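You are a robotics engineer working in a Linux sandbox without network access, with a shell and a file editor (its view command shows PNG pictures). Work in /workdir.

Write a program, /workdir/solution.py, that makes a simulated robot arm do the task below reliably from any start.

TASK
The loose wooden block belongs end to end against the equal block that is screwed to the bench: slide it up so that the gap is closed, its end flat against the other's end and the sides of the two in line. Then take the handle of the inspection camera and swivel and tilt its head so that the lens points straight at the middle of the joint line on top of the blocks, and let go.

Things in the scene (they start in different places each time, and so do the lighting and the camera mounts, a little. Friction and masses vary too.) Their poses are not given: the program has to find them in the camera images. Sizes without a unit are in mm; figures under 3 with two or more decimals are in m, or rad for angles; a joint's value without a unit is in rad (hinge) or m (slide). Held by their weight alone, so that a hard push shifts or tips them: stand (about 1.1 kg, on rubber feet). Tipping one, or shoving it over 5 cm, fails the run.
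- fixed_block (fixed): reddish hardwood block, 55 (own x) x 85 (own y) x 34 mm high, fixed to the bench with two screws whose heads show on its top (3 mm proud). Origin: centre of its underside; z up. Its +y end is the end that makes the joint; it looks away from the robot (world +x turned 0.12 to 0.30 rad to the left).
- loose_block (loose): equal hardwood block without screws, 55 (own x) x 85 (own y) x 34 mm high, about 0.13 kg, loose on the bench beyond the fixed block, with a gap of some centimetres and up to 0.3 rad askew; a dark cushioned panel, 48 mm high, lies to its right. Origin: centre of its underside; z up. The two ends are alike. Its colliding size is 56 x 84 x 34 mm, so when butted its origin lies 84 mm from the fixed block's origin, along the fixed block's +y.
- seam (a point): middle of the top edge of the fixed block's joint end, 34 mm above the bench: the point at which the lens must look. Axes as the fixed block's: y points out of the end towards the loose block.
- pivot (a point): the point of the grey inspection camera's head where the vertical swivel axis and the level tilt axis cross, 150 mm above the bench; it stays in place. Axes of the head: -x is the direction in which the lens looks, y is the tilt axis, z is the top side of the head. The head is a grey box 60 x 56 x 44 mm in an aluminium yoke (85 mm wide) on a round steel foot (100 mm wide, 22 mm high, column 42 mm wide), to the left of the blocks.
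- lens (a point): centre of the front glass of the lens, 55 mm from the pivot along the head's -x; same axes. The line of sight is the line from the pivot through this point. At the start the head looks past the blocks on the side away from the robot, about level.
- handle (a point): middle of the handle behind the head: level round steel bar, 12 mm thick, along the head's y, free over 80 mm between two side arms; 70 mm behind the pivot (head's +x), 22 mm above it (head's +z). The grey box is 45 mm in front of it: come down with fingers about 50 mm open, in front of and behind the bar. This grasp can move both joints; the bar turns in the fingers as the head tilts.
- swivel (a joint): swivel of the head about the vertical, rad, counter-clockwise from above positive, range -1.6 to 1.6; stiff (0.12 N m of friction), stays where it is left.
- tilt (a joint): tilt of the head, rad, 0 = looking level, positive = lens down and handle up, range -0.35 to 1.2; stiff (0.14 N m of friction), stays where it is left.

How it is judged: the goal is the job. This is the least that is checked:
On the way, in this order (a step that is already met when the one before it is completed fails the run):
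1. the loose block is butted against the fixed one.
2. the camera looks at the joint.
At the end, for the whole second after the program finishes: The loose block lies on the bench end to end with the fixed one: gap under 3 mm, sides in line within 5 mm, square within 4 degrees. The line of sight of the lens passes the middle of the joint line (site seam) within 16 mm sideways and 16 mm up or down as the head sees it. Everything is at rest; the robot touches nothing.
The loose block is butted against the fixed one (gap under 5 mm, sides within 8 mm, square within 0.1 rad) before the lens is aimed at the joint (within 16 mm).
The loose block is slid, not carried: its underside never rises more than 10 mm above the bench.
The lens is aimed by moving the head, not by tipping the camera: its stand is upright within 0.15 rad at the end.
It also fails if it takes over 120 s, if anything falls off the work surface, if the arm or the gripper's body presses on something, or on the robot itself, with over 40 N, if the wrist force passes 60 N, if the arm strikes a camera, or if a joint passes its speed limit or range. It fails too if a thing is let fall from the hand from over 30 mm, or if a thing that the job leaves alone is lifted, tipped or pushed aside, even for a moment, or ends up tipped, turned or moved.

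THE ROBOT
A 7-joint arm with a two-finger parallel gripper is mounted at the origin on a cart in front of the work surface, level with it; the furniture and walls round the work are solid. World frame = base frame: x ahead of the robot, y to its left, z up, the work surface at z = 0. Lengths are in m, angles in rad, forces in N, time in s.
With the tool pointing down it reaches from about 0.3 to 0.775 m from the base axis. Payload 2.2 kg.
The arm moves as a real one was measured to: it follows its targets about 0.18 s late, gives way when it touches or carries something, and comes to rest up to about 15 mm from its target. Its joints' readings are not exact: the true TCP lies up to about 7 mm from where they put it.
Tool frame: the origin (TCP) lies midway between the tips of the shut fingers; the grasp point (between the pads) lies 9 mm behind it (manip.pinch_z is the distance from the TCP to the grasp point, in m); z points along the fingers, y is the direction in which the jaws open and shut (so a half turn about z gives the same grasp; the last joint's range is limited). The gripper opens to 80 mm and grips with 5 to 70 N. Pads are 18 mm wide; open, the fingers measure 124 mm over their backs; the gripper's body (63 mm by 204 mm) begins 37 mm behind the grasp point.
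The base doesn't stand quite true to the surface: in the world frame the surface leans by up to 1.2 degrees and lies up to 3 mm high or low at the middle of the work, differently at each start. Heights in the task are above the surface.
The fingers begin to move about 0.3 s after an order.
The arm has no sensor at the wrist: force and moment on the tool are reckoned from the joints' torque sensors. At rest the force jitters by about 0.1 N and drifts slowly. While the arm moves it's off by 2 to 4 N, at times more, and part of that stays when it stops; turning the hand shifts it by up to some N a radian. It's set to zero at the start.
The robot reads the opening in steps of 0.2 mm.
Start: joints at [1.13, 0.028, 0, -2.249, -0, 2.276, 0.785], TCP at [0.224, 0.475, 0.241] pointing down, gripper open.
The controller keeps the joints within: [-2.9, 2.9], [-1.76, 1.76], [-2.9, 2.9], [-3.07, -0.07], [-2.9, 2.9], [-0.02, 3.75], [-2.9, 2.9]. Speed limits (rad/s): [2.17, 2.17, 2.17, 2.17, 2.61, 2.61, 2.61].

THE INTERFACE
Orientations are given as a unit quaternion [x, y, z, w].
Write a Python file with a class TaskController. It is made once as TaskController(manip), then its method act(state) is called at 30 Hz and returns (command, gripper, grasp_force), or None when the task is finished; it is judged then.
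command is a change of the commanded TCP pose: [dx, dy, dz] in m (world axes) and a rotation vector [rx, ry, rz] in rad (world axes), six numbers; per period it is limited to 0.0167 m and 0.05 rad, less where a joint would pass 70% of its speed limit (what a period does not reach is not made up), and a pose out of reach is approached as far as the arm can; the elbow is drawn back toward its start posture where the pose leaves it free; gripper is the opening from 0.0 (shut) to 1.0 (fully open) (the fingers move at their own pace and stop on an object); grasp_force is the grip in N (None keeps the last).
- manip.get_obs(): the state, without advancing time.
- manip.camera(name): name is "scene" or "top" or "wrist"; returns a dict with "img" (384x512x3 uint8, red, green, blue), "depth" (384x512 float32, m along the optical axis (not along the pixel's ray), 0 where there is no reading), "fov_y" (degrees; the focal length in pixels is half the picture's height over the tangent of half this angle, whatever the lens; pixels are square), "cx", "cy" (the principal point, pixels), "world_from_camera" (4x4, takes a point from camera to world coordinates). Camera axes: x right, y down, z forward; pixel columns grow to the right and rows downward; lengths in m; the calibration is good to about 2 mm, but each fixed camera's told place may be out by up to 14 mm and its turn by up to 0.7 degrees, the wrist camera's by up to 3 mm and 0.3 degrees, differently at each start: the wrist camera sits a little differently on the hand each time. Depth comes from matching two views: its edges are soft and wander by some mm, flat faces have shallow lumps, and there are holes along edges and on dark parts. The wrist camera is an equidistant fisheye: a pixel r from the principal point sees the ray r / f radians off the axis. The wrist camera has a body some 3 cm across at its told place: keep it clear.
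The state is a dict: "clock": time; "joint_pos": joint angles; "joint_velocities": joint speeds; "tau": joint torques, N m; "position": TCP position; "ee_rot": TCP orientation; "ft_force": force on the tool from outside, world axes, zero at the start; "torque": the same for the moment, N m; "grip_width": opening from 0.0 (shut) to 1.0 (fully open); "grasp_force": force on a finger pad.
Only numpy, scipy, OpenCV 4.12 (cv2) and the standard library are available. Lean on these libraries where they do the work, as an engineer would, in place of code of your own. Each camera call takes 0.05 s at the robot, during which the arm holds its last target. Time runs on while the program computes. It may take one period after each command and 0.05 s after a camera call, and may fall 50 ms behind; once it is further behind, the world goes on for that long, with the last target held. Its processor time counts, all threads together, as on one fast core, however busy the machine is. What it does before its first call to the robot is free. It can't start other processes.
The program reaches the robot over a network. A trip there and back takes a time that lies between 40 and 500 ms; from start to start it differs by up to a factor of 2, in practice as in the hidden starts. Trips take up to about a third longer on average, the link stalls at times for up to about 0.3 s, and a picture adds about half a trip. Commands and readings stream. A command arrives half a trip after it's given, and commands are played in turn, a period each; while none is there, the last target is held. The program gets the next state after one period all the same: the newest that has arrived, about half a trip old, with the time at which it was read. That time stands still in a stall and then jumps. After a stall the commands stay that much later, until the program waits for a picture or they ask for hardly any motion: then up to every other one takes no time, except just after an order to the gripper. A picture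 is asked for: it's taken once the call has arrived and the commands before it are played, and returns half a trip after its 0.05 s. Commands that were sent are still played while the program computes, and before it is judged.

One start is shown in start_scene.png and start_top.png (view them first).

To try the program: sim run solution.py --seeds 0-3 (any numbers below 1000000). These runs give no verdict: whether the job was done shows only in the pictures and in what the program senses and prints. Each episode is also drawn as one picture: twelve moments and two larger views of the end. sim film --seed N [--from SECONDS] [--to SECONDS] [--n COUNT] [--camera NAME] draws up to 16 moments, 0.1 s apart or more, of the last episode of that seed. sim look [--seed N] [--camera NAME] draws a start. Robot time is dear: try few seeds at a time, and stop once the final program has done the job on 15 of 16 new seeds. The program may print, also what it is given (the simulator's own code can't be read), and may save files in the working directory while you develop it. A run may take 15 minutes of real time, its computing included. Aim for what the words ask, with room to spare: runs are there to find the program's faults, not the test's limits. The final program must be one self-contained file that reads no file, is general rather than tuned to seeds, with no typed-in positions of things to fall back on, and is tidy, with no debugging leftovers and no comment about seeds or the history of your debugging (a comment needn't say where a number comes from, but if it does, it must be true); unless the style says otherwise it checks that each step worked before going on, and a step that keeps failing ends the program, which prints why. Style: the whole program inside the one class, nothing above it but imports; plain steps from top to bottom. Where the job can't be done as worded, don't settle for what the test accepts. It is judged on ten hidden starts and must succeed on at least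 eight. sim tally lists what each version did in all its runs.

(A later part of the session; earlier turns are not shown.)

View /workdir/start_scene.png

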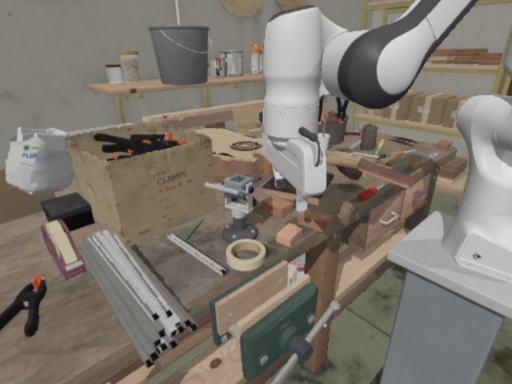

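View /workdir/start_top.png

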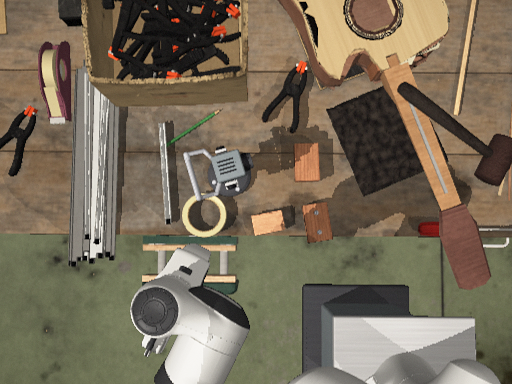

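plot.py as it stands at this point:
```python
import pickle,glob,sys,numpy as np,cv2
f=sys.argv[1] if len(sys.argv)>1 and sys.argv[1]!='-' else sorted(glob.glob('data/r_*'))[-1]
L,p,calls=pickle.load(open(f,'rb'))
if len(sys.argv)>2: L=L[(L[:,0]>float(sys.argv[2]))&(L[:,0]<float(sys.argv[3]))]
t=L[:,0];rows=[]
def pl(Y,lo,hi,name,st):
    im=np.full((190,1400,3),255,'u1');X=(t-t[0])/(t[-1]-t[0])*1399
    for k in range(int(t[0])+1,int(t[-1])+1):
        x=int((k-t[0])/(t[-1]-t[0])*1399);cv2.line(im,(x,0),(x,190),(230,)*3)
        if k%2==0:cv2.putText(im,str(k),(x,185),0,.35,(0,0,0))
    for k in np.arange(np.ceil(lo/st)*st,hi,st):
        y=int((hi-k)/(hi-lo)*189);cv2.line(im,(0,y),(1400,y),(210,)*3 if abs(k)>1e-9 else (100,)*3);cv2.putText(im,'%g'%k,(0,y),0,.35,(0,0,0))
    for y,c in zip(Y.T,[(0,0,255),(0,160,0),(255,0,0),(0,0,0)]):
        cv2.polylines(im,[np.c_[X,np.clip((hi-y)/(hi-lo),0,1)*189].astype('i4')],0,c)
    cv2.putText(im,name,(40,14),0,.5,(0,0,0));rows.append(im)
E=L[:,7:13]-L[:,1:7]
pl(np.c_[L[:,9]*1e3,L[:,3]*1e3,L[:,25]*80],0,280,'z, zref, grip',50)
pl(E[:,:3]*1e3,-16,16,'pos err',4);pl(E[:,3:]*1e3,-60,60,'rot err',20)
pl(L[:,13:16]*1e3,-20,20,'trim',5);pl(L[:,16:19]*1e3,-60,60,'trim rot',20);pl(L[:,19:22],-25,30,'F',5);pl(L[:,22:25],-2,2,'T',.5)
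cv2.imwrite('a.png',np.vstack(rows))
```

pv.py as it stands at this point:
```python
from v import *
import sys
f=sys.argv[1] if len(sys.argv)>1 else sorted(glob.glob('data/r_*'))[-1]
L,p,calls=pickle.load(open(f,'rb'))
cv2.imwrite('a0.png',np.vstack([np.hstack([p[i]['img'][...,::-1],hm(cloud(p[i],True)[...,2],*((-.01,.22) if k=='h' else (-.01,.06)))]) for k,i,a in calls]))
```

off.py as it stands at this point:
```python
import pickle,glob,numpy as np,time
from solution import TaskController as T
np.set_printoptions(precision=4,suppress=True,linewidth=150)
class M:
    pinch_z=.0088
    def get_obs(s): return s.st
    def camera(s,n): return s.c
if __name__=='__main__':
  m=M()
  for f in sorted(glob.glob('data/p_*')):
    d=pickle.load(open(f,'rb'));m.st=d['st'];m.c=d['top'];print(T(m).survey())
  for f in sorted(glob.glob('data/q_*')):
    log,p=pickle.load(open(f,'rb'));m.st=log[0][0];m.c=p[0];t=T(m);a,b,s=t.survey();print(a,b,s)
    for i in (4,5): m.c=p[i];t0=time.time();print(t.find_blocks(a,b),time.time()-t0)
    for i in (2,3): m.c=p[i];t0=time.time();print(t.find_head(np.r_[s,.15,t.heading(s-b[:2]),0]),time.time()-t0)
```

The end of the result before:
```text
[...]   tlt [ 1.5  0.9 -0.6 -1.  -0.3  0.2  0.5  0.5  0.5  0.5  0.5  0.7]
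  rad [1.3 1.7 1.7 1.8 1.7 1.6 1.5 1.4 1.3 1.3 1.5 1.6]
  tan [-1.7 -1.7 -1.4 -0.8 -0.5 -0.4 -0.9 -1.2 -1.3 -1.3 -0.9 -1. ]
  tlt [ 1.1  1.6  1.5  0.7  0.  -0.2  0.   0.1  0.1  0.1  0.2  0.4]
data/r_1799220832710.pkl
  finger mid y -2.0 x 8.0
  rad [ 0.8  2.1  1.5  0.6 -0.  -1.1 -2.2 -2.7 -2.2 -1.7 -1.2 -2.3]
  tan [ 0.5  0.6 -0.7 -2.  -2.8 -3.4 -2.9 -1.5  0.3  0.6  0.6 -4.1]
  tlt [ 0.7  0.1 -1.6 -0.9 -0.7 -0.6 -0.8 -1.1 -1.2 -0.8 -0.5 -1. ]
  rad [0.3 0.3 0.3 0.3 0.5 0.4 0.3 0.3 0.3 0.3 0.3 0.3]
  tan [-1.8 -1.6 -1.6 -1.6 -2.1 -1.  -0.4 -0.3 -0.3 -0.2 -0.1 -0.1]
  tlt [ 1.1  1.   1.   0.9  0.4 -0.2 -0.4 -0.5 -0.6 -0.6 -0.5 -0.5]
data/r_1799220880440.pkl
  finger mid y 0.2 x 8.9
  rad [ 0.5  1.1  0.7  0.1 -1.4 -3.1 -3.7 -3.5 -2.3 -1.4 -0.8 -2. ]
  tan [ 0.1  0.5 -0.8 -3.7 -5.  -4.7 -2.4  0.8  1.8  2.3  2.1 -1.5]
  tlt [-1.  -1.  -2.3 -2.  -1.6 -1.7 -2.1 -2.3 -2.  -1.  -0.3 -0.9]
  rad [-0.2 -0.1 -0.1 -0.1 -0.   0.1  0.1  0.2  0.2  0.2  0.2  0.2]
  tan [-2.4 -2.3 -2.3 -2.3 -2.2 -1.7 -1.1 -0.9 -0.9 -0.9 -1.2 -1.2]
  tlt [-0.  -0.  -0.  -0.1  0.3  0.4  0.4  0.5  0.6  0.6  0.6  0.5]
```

```bash
cd /workdir; python3 plot.py data/r_1799220797172.pkl; python3 pv.py data/r_1799220797172.pkl
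```

View /workdir/a.png

View /workdir/a0.png

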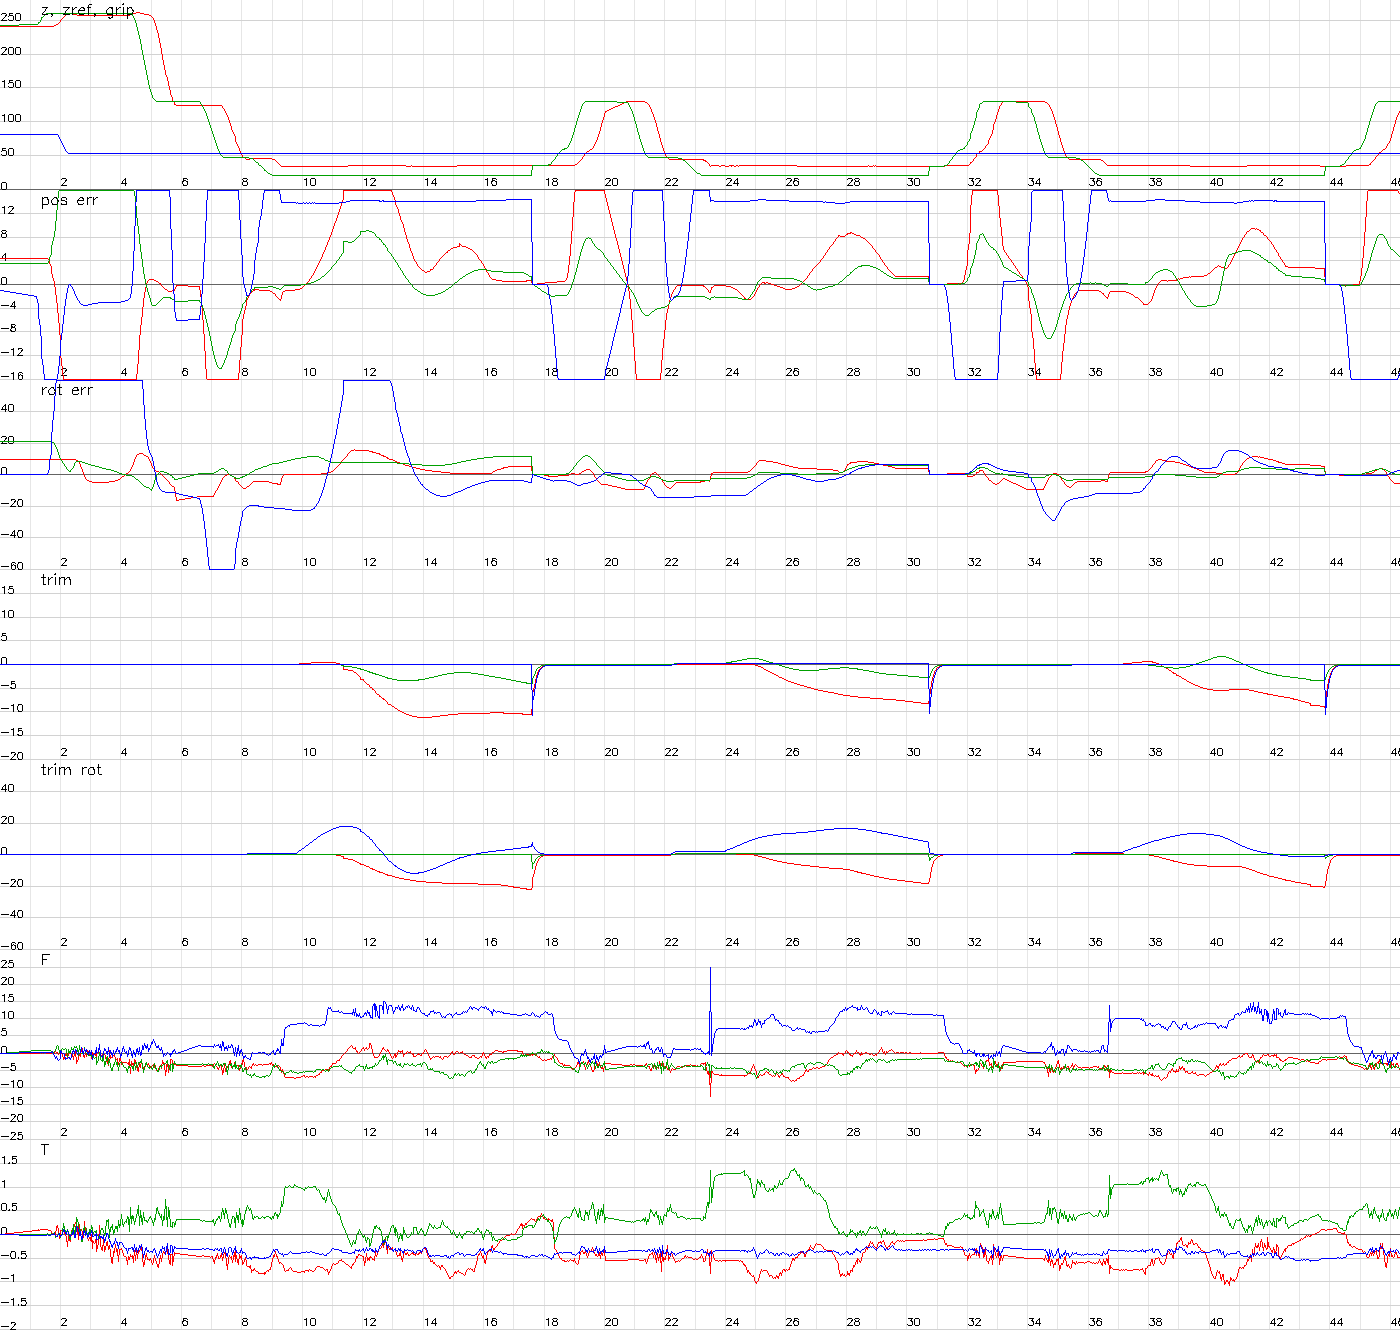

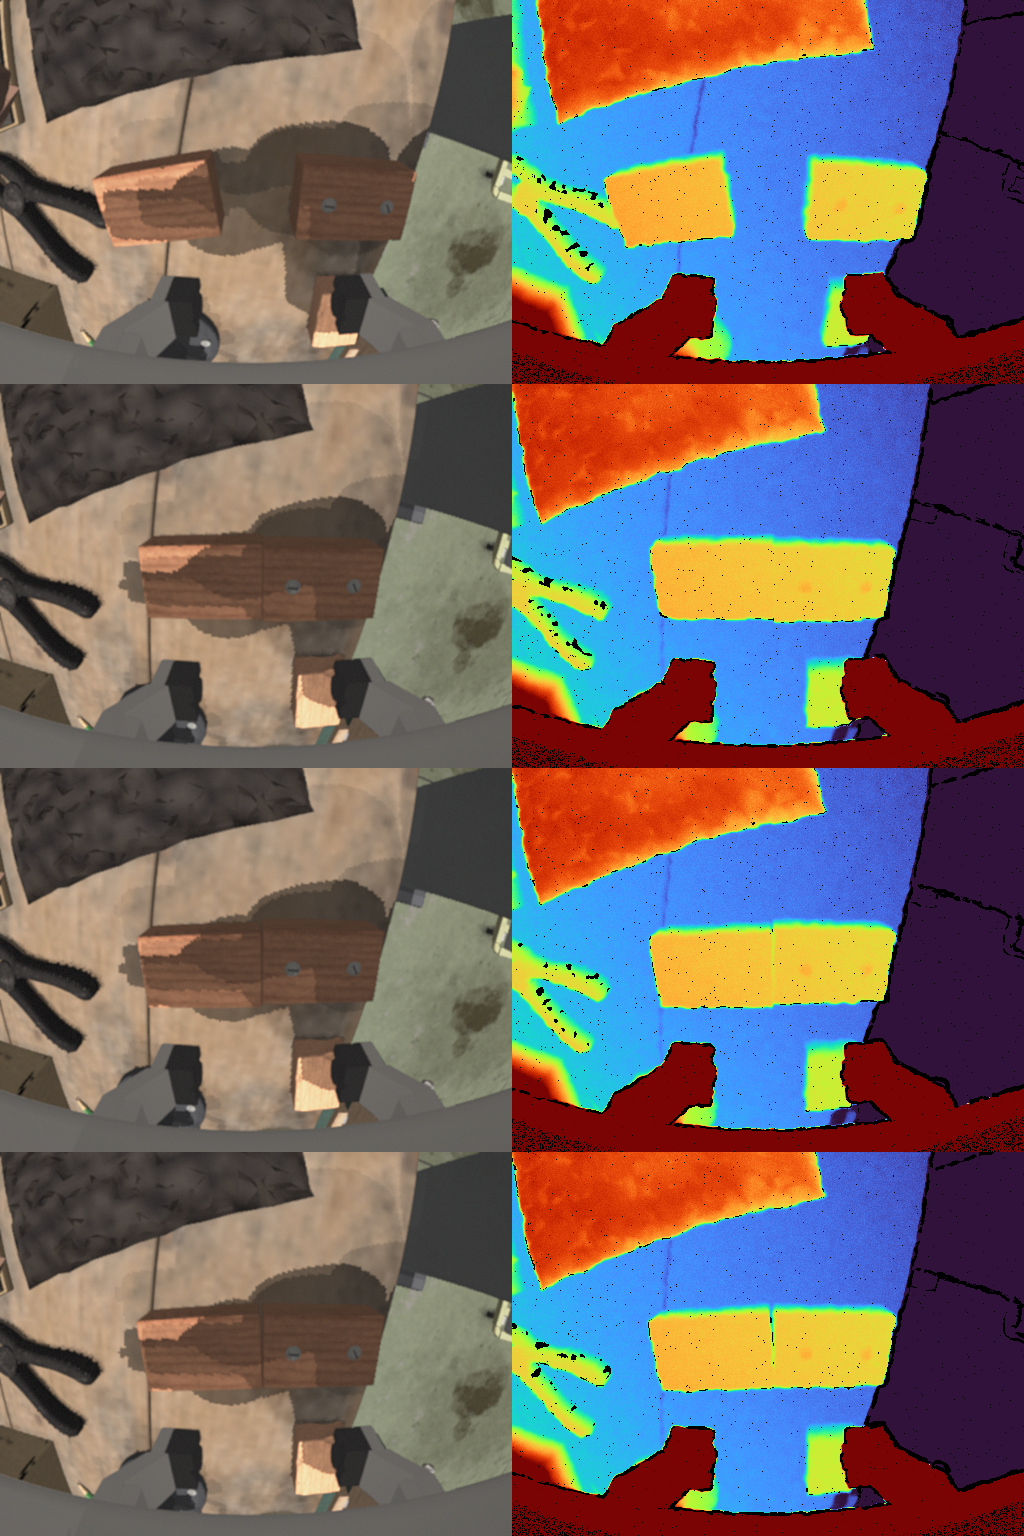

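```bash
cd /workdir; cat > an.py <<'E'
from off import *
from scipy.spatial.transform import Rotation as R
import sys
np.set_printoptions(precision=1,suppress=True,linewidth=170)
fs=sorted(glob.glob('data/r_*'))[-int(sys.argv[1]):]
for f in fs:
    L,p,calls=pickle.load(open(f,'rb'));m=M();m.st=p[0]['st'];t=T(m)
    m.c=[c for c in p if c['name']=='wrist'][0];t.state=m.st;t.calibrate_wrist_camera()
    B=[]
    for k,i,a in calls:
        if k=='b':m.c=p[i];B.append(t.find_blocks(*a))
    g=(L[:,3]<.0201);seg=np.flatnonzero(np.diff(np.r_[0,g,0])).reshape(-1,2)
    for n,(a,b) in enumerate(seg):
        if n+1>=len(B):break
        fx,lo=B[n];H0=L[a+20,7:13];H1=L[b-1,7:13];d=H1[5]-H0[5]
        pred=np.r_[H1[:2]+R.from_euler('z',d).apply([*(lo[:2]-H0[:2]),0])[:2],lo[2]+d]
        print(f[-10:],'start',np.array(t.joint_error(fx,lo))*1e3,'pred',np.array(t.joint_error(fx,pred))*1e3,'got',np.array(t.joint_error(*B[n+1]))*1e3,'pitch',(L[a:b,11].mean()*1e3).round(),'ang',round(H0[5]+np.pi/2-lo[2],2))
for f in fs[-2:]:
    L,p,calls=pickle.load(open(f,'rb'))
    g=(L[:,25]<.17);a,b=np.flatnonzero(np.diff(np.r_[0,g,0])).reshape(-1,2)[0]
    piv=lambda X:X[:,:3]-R.from_euler('ZY',np.c_[X[:,5]-np.pi/2,X[:,3]]).apply([.07,0,.022-.0088])
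    pv=piv(L[a:a+1,1:7])[0];D=(piv(L[:,7:13])-pv)*1e3
    for i in range(a-20,b+20,20): print(round(L[i,0],1),'piv',D[i],'err',(L[i,7:13]-L[i-20,1:7])*1e3,'trim',L[i,13:19]*1e3,'F',L[i,19:22],'q',(L[i,27:34]*100).round())
E
python3 an.py 7
```

```text
432685.pkl start [  38.7   12.3 -199.9] pred [-2.1  0.6 15. ] got [-0.9 -0.4 -3.1] pitch 1.0 ang 0.06
457241.pkl start [ 38.1   7.2 -61.1] pred [-2.1 -2.8 22.3] got [-0.3 -3.  17.2] pitch 3.0 ang -0.02
457241.pkl start [-0.3 -3.  17.2] pred [-2.1 -1.8  4.6] got [-1.1 -1.7 -3. ] pitch 3.0 ang -0.01
464008.pkl start [  50.1    0.7 -272.3] pred [-2.1 -1.2 11. ] got [ -1.5  -1.6 -12.5] pitch 4.0 ang 0.16
797172.pkl start [ 55.6   7.9 195.1] pred [-2.2  1.  17.4] got [-1.  -2.3  5.1] pitch 9.0 ang -0.02
797172.pkl start [-1.  -2.3  5.1] pred [-1.9  2.8 19.9] got [ 0.5  3.6 30.5] pitch 2.0 ang -0.01
797172.pkl start [ 0.5  3.6 30.5] pred [-0.1  0.1 11.4] got [ 1.8  2.3 52.2] pitch 1.0 ang -0.01
829400.pkl start [  38.2   12.2 -274.9] pred [-1.1 -0.4 13.3] got [ 0.5 -0.4  1. ] pitch 4.0 ang 0.17
832710.pkl start [ 37.4  -3.4 -86.9] pred [-2.  -1.   9.2] got [-0.9 -1.3 14.3] pitch 4.0 ang -0.01
880440.pkl start [  46.3   -5.9 -105.7] pred [-1.3 -1.4 24.4] got [-0.3 -2.9 11. ] pitch 4.0 ang -0.02
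880440.pkl start [-0.3 -2.9 11. ] pred [-2.1  0.9 16.9] got [-0.9  1.1 -2.8] pitch 1.0 ang -0.01
34.2 piv [-0.9  0.3  0.7] err [-0.4  0.4  0.8 -1.1 -0.4 -6.2] trim [-0.5  0.6 -0.5 -0.5 -3.3  8.7] F [ 9.2  3.6 -0.5] q [  78.   52.   -0. -174.   -7.  224. -161.]
34.9 piv [-0.6  0.6  0.7] err [-0.3  0.7  0.7 -0.8  1.9 -3.8] trim [-0.5  0.6 -0.5 -0.5 -3.3  8.7] F [8.6 7.8 2.5] q [  78.   52.   -1. -174.   -7.  224. -161.]
35.6 piv [-0.7  2.1  0.3] err [-0.5  2.1  0.5 -2.6  4.9 -1.7] trim [-0.3  0.1 -0.6  0.2 -4.6  9.2] F [11.2  5.9  2. ] q [  79.   52.   -1. -174.   -7.  225. -161.]
36.2 piv [-0.7  2.1  0.3] err [-0.6  2.1  0.3 -1.   4.4 -0.8] trim [-0.1 -0.8 -0.8  1.  -6.5  9.8] F [10.8  6.5  2. ] q [  79.   52.   -1. -174.   -7.  225. -161.]
36.9 piv [-0.8  2.2 -0.6] err [-0.7  2.2 -0.4 -2.6 -4.3 -2.1] trim [ 0.2 -1.6 -0.8  2.6 -6.  10.7] F [8.8 5.6 1.2] q [  78.   52.   -1. -174.   -5.  225. -162.]
37.6 piv [ 0.2  2.2 -1.6] err [ 0.6  2.2 -1.6  0.2 -4.3 -4.6] trim [ 0.2 -2.5 -0.4  3.3 -4.  12.3] F [ 8.3  5.  -0.3] q [  78.   52.   -1. -175.   -3.  226. -162.]
38.2 piv [ 1.4  1.4 -1.2] err [ 1.8  1.4 -1.2  0.  -0.7 -5.2] trim [-0.3 -3.2  0.1  3.9 -3.1 14.7] F [ 8.4  7.3 -0.2] q [  77.   51.   -1. -176.   -0.  229. -163.]
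38.9 piv [ 1.8  1.  -0.9] err [ 2.   1.  -0.8 -1.2  0.2 -2.4] trim [-1.1 -3.7  0.5  4.8 -3.  16.7] F [ 7.9  7.6 -0.1] q [  75.   49.    0. -179.    3.  233. -164.]
39.6 piv [ 2.1  0.8 -0.7] err [ 2.1  0.8 -0.6 -2.1  0.8 -0.2] trim [-2.  -4.   0.7  6.4 -3.2 17.8] F [ 8.2  7.5 -1.5] q [  73.   48.    2. -182.    7.  237. -165.]
40.2 piv [ 2.5  0.4 -0.7] err [ 2.3  0.4 -0.6 -1.4  1.2  1.7] trim [-2.9 -4.3  0.9  8.2 -3.6 18.2] F [10.2  6.6 -1.5] q [  70.   46.    3. -185.   11.  242. -166.]
40.9 piv [ 2.6 -0.3 -0.5] err [ 2.5 -0.3 -0.5 -0.8  1.3  2.9] trim [-3.9 -4.3  1.   9.8 -4.1 18. ] F [11.8  7.1 -0.6] q [  67.   44.    6. -188.   16.  247. -167.]
41.5 piv [ 2.7 -1.  -0.4] err [ 2.4 -1.  -0.5  1.1  1.4  4.3] trim [-4.9 -4.   1.1 11.  -4.6 17.4] F [11.2  6.5 -3.3] q [  64.   42.    8. -192.   21.  253. -169.]
42.2 piv [ 2.6 -1.7 -0.5] err [ 2.4 -1.6 -0.6  1.6  1.4  3.4] trim [-6.  -3.4  1.2 11.7 -5.2 16.6] F [10.8  4.7 -0.2] q [  61.   40.   11. -195.   27.  258. -171.]
42.9 piv [ 2.2 -2.4 -0.6] err [ 2.  -2.2 -0.8  3.1  0.8  3.3] trim [-6.9 -2.6  1.5 11.8 -5.7 16. ] F [11.7  4.6 -0.7] q [  58.   39.   14. -199.   33.  264. -174.]
43.6 piv [ 1.5 -2.9 -0.6] err [ 1.3 -2.7 -0.9  4.6  0.5  3.9] trim [-7.6 -1.5  1.7 11.2 -5.9 15.2] F [11.7  4.1 -2.7] q [  54.   37.   17. -202.   40.  270. -178.]
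44.2 piv [ 0.8 -3.2 -0.7] err [ 0.6 -2.9 -1.1  6.3  0.1  3.8] trim [-8.  -0.3  2.1  9.9 -6.  14.3] F [11.9  4.4 -1.5] q [  51.   36.   21. -205.   46.  275. -181.]
44.9 piv [ 0.1 -3.2 -0.8] err [ 0.1 -2.9 -1.2  6.6 -0.5  2.2] trim [-8.1  0.9  2.5  8.2 -6.  13.6] F [11.3  2.2 -1.4] q [  48.   35.   24. -207.   53.  280. -185.]
45.5 piv [-0.5 -2.7 -0.8] err [-0.5 -2.4 -1.2  7.5 -0.6  2.6] trim [-8.1  1.9  2.9  6.  -5.7 13.2] F [ 9.5  0.6 -2.7] q [  45.   35.   28. -209.   58.  283. -189.]
46.2 piv [-0.9 -2.4 -0.8] err [-1.  -2.  -1.2  7.8 -0.6  3.1] trim [-7.8  2.8  3.4  3.4 -5.5 12.4] F [11.6  0.7 -2.4] q [  43.   35.   31. -210.   62.  286. -191.]
46.9 piv [-1.1 -2.  -0.8] err [-1.1 -1.6 -1.3  8.2 -0.7  3.3] trim [-7.3  3.5  3.9  0.5 -5.2 11.3] F [11.9  1.4 -2.2] q [  41.   35.   33. -211.   64.  287. -193.]
47.6 piv [-1.1 -1.9 -0.6] err [-1.1 -1.4 -1.   8.4 -2.2  3.7] trim [-6.9  4.1  4.3 -2.9 -4.7  9.9] F [11.4  1.9 -3.4] q [  40.   35.   33. -211.   65.  288. -193.]
48.2 piv [-1.  -1.7 -0.2] err [-1.1 -1.3 -0.6  6.8 -3.6  3.3] trim [-6.4  4.7  4.6 -5.9 -3.5  8.5] F [11.1  2.1 -4. ] q [  40.   35.   34. -211.   65.  288. -193.]
48.9 piv [-1.  -1.5 -0.2] err [-1.  -1.2 -0.5  5.2 -5.2  2.7] trim [-6.   5.2  4.8 -8.3 -1.7  7.3] F [10.   1.1 -4.4] q [  39.   35.   35. -211.   65.  288. -193.]
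49.6 piv [-0.8 -1.  -0.3] err [-0.8 -0.8 -0.5  2.7 -4.8  1.2] trim [-0.9  1.1  1.  -2.3  0.9  0.9] F [ 9.6  1.9 -4.4] q [  38.   35.   35. -211.   65.  288. -193.]
50.2 piv [ 1.4 -3.6 -0.6] err [ 2.5 -2.5 -0.3 -0.7  1.3 -6.3] trim [-0.1  0.1  0.1 -0.2  0.1  0.1] F [ 8.4  0.6 -1.5] q [  38.   35.   35. -211.   65.  288. -193.]
50.9 piv [ 0.9 -2.9 -0.5] err [ 2.  -1.9 -0.2 -1.1  1.  -5.1] trim [-0.1  0.1  0.1 -0.2  0.1  0.1] F [ 8.7  3.1 -2.2] q [  38.   35.   35. -211.   65.  288. -193.]
51.0 piv [ 0.1 -0.  -1.8] err [ 0.2 -0.1 -1.7 -1.3 -0.7 -1.6] trim [ 0.7  0.2 -0.4 -2.5  1.1 12.6] F [-7.3 -4.3 -1.6] q [  62.   48.    8. -180.   11.  236. -189.]
51.6 piv [-0.2  1.  -0.9] err [-0.3  1.  -0.9 -0.8  1.1  0.4] trim [ 0.7  0.2 -0.4 -2.5  1.1 12.6] F [-8.9 -4.  -3.2] q [  63.   48.    8. -180.   11.  236. -189.]
52.3 piv [-0.8  1.6 -0.9] err [-0.9  1.6 -0.9 -0.5  1.1  1.8] trim [ 0.9 -0.2 -0.2 -2.4  0.8 12.1] F [-8.1 -2.7 -2. ] q [  63.   48.    8. -180.   11.  236. -189.]
53.0 piv [-0.7  1.6 -0.9] err [-1.   1.6 -1.   1.2  1.1  4. ] trim [ 1.3 -0.8  0.2 -2.3  0.4 11.2] F [-8.6 -2.  -1.7] q [  63.   48.    8. -180.   11.  236. -189.]
53.6 piv [-0.8  1.5 -1.3] err [-1.1  1.5 -1.3  1.1 -2.6  5. ] trim [ 1.8 -1.4  0.6 -2.8  0.8  9.5] F [-8.  -3.   1.2] q [  63.   48.    8. -180.   12.  236. -189.]
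54.3 piv [ 0.4  1.9 -2. ] err [-0.1  1.8 -2.  -0.5 -1.5  8.1] trim [ 2.  -2.1  1.3 -2.4  1.4  7.5] F [-9.3 -2.2 -0.3] q [  62.   48.    8. -180.   14.  237. -189.]
55.0 piv [ 2.1  1.9 -2.3] err [ 1.3  1.9 -2.3  0.  -0.7 12.8] trim [ 1.7 -2.8  2.1 -1.9  1.9  3.7] F [-9.5 -4.7  0.7] q [  62.   48.    8. -180.   17.  239. -189.]
55.6 piv [ 3.2  1.2 -1.8] err [ 2.5  1.2 -1.9  1.3  2.6  9.9] trim [ 0.9 -3.4  2.9 -1.7  1.5 -0.1] F [-8.6 -4.1 -2.1] q [  61.   47.    8. -182.   20.  241. -188.]
56.3 piv [ 3.8  0.5 -1.6] err [ 3.3  0.5 -1.7  1.3  5.   7.8] trim [-0.4 -3.8  3.6 -1.5 -0.1 -2.6] F [-9.1 -3.   0.3] q [  59.   46.    9. -183.   23.  245. -186.]
57.0 piv [ 4.1 -0.9 -1.4] err [ 3.6 -0.8 -1.5  2.1  6.1  7.1] trim [-1.9 -3.7  4.2 -1.4 -2.4 -4.4] F [-6.3 -2.6 -1.2] q [  57.   45.   10. -185.   26.  249. -185.]
57.6 piv [ 4.1 -2.2 -1.3] err [ 3.8 -2.1 -1.4  2.4  6.3  4.4] trim [-3.4 -3.1  4.7 -1.5 -4.9 -5.6] F [-7.1 -2.7 -2.2] q [  55.   44.   12. -188.   30.  253. -184.]
58.3 piv [ 3.3 -3.2 -1.4] err [ 3.1 -3.  -1.6  3.9  5.5  4.6] trim [-4.9 -2.   5.3 -2.  -7.3 -6.3] F [-6.8 -0.9 -1.4] q [  53.   43.   13. -191.   34.  258. -183.]
59.0 piv [ 2.3 -4.2 -1.5] err [ 2.1 -3.9 -1.8  5.2  4.2  3.7] trim [-6.  -0.6  5.9 -3.2 -9.2 -7. ] F [-6.8 -3.2 -3.2] q [  51.   42.   15. -194.   38.  263. -182.]
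59.6 piv [ 1.1 -4.1 -1.5] err [ 1.1 -3.9 -1.8  5.4  2.4  1.6] trim [ -6.7   1.1   6.6  -4.7 -10.5  -7.1] F [-6. -3. -3.] q [  50.   41.   17. -196.   42.  268. -181.]
60.3 piv [-0.2 -3.7 -1.6] err [-0.2 -3.5 -1.9  5.9  0.8  1.7] trim [ -6.8   2.6   7.3  -6.5 -11.1  -7. ] F [-5.7 -3.5 -2. ] q [  48.   40.   19. -198.   45.  272. -180.]
61.0 piv [-1.3 -3.2 -1.6] err [-1.3 -2.9 -1.9  6.  -0.9  0.8] trim [ -6.5   3.9   8.1  -8.4 -11.1  -6.9] F [-5.4 -2.8 -2.6] q [  46.   39.   21. -200.   48.  276. -180.]
61.6 piv [-2.  -2.4 -1.6] err [-1.9 -2.1 -1.9  5.6 -2.3 -0.2] trim [ -5.9   4.9   8.8 -10.4 -10.5  -6.5] F [-6.8 -3.7 -2.7] q [  45.   39.   23. -202.   50.  279. -179.]
62.3 piv [-2.1 -1.6 -1.6] err [-2.1 -1.4 -1.9  4.6 -2.7  0.7] trim [ -5.1   5.6   9.6 -12.3  -9.4  -6.2] F [-6.5 -3.7 -3.8] q [  43.   39.   25. -202.   51.  281. -179.]
63.0 piv [-1.7 -1.1 -1. ] err [-1.9 -0.9 -1.2  3.8 -3.5  4.1] trim [ -4.3   6.1  10.2 -13.8  -8.3  -7.1] F [-5.7 -3.7 -5.1] q [  42.   39.   26. -202.   52.  282. -179.]
63.6 piv [-1.9 -0.9 -0.8] err [-1.8 -0.8 -1.   2.9 -7.2 -1.4] trim [ -3.6   6.4  10.6 -15.2  -6.2  -7.9] F [-5.6 -5.1 -4.3] q [  42.   39.   26. -202.   52.  282. -178.]
64.3 piv [-2.  -0.5 -0.6] err [-1.7 -0.5 -0.7  1.9 -7.8 -4.6] trim [ -2.9   6.7  10.9 -16.1  -3.1  -6.5] F [-6.7 -4.8 -5. ] q [  42.   39.   26. -202.   52.  282. -178.]
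65.0 piv [-1.6 -0.6 -0.4] err [-1.7 -0.4 -0.6  4.  -1.6  2.3] trim [ -2.2   6.9  11.2 -17.   -0.8  -5.4] F [-8.4 -4.6 -5.1] q [  42.   39.   26. -202.   51.  282. -178.]
65.6 piv [-1.7 -0.2 -0.2] err [-2.   0.2 -0.5  5.4  2.2  8.7] trim [ 0.   0.7  1.2 -2.4 -0.4 -1.5] F [-8.3 -4.6 -5.4] q [  42.   39.   27. -202.   50.  282. -178.]
66.3 piv [ 0.1 -2.4 -0.6] err [ 1.9 -2.2 -0.4 -1.3 -1.6 -2.8] trim [ 0.   0.1  0.2 -0.3 -0.  -0.2] F [-10.7  -4.2  -2.3] q [  40.   39.   28. -202.   50.  282. -178.]
67.0 piv [-0.9 -0.9 -0.4] err [ 0.7 -0.6 -0.1 -1.5 -1.1  1.6] trim [ 0.   0.1  0.2 -0.3 -0.  -0.2] F [-6.  -1.4 -0.2] q [  40.   39.   28. -202.   49.  282. -178.]
```

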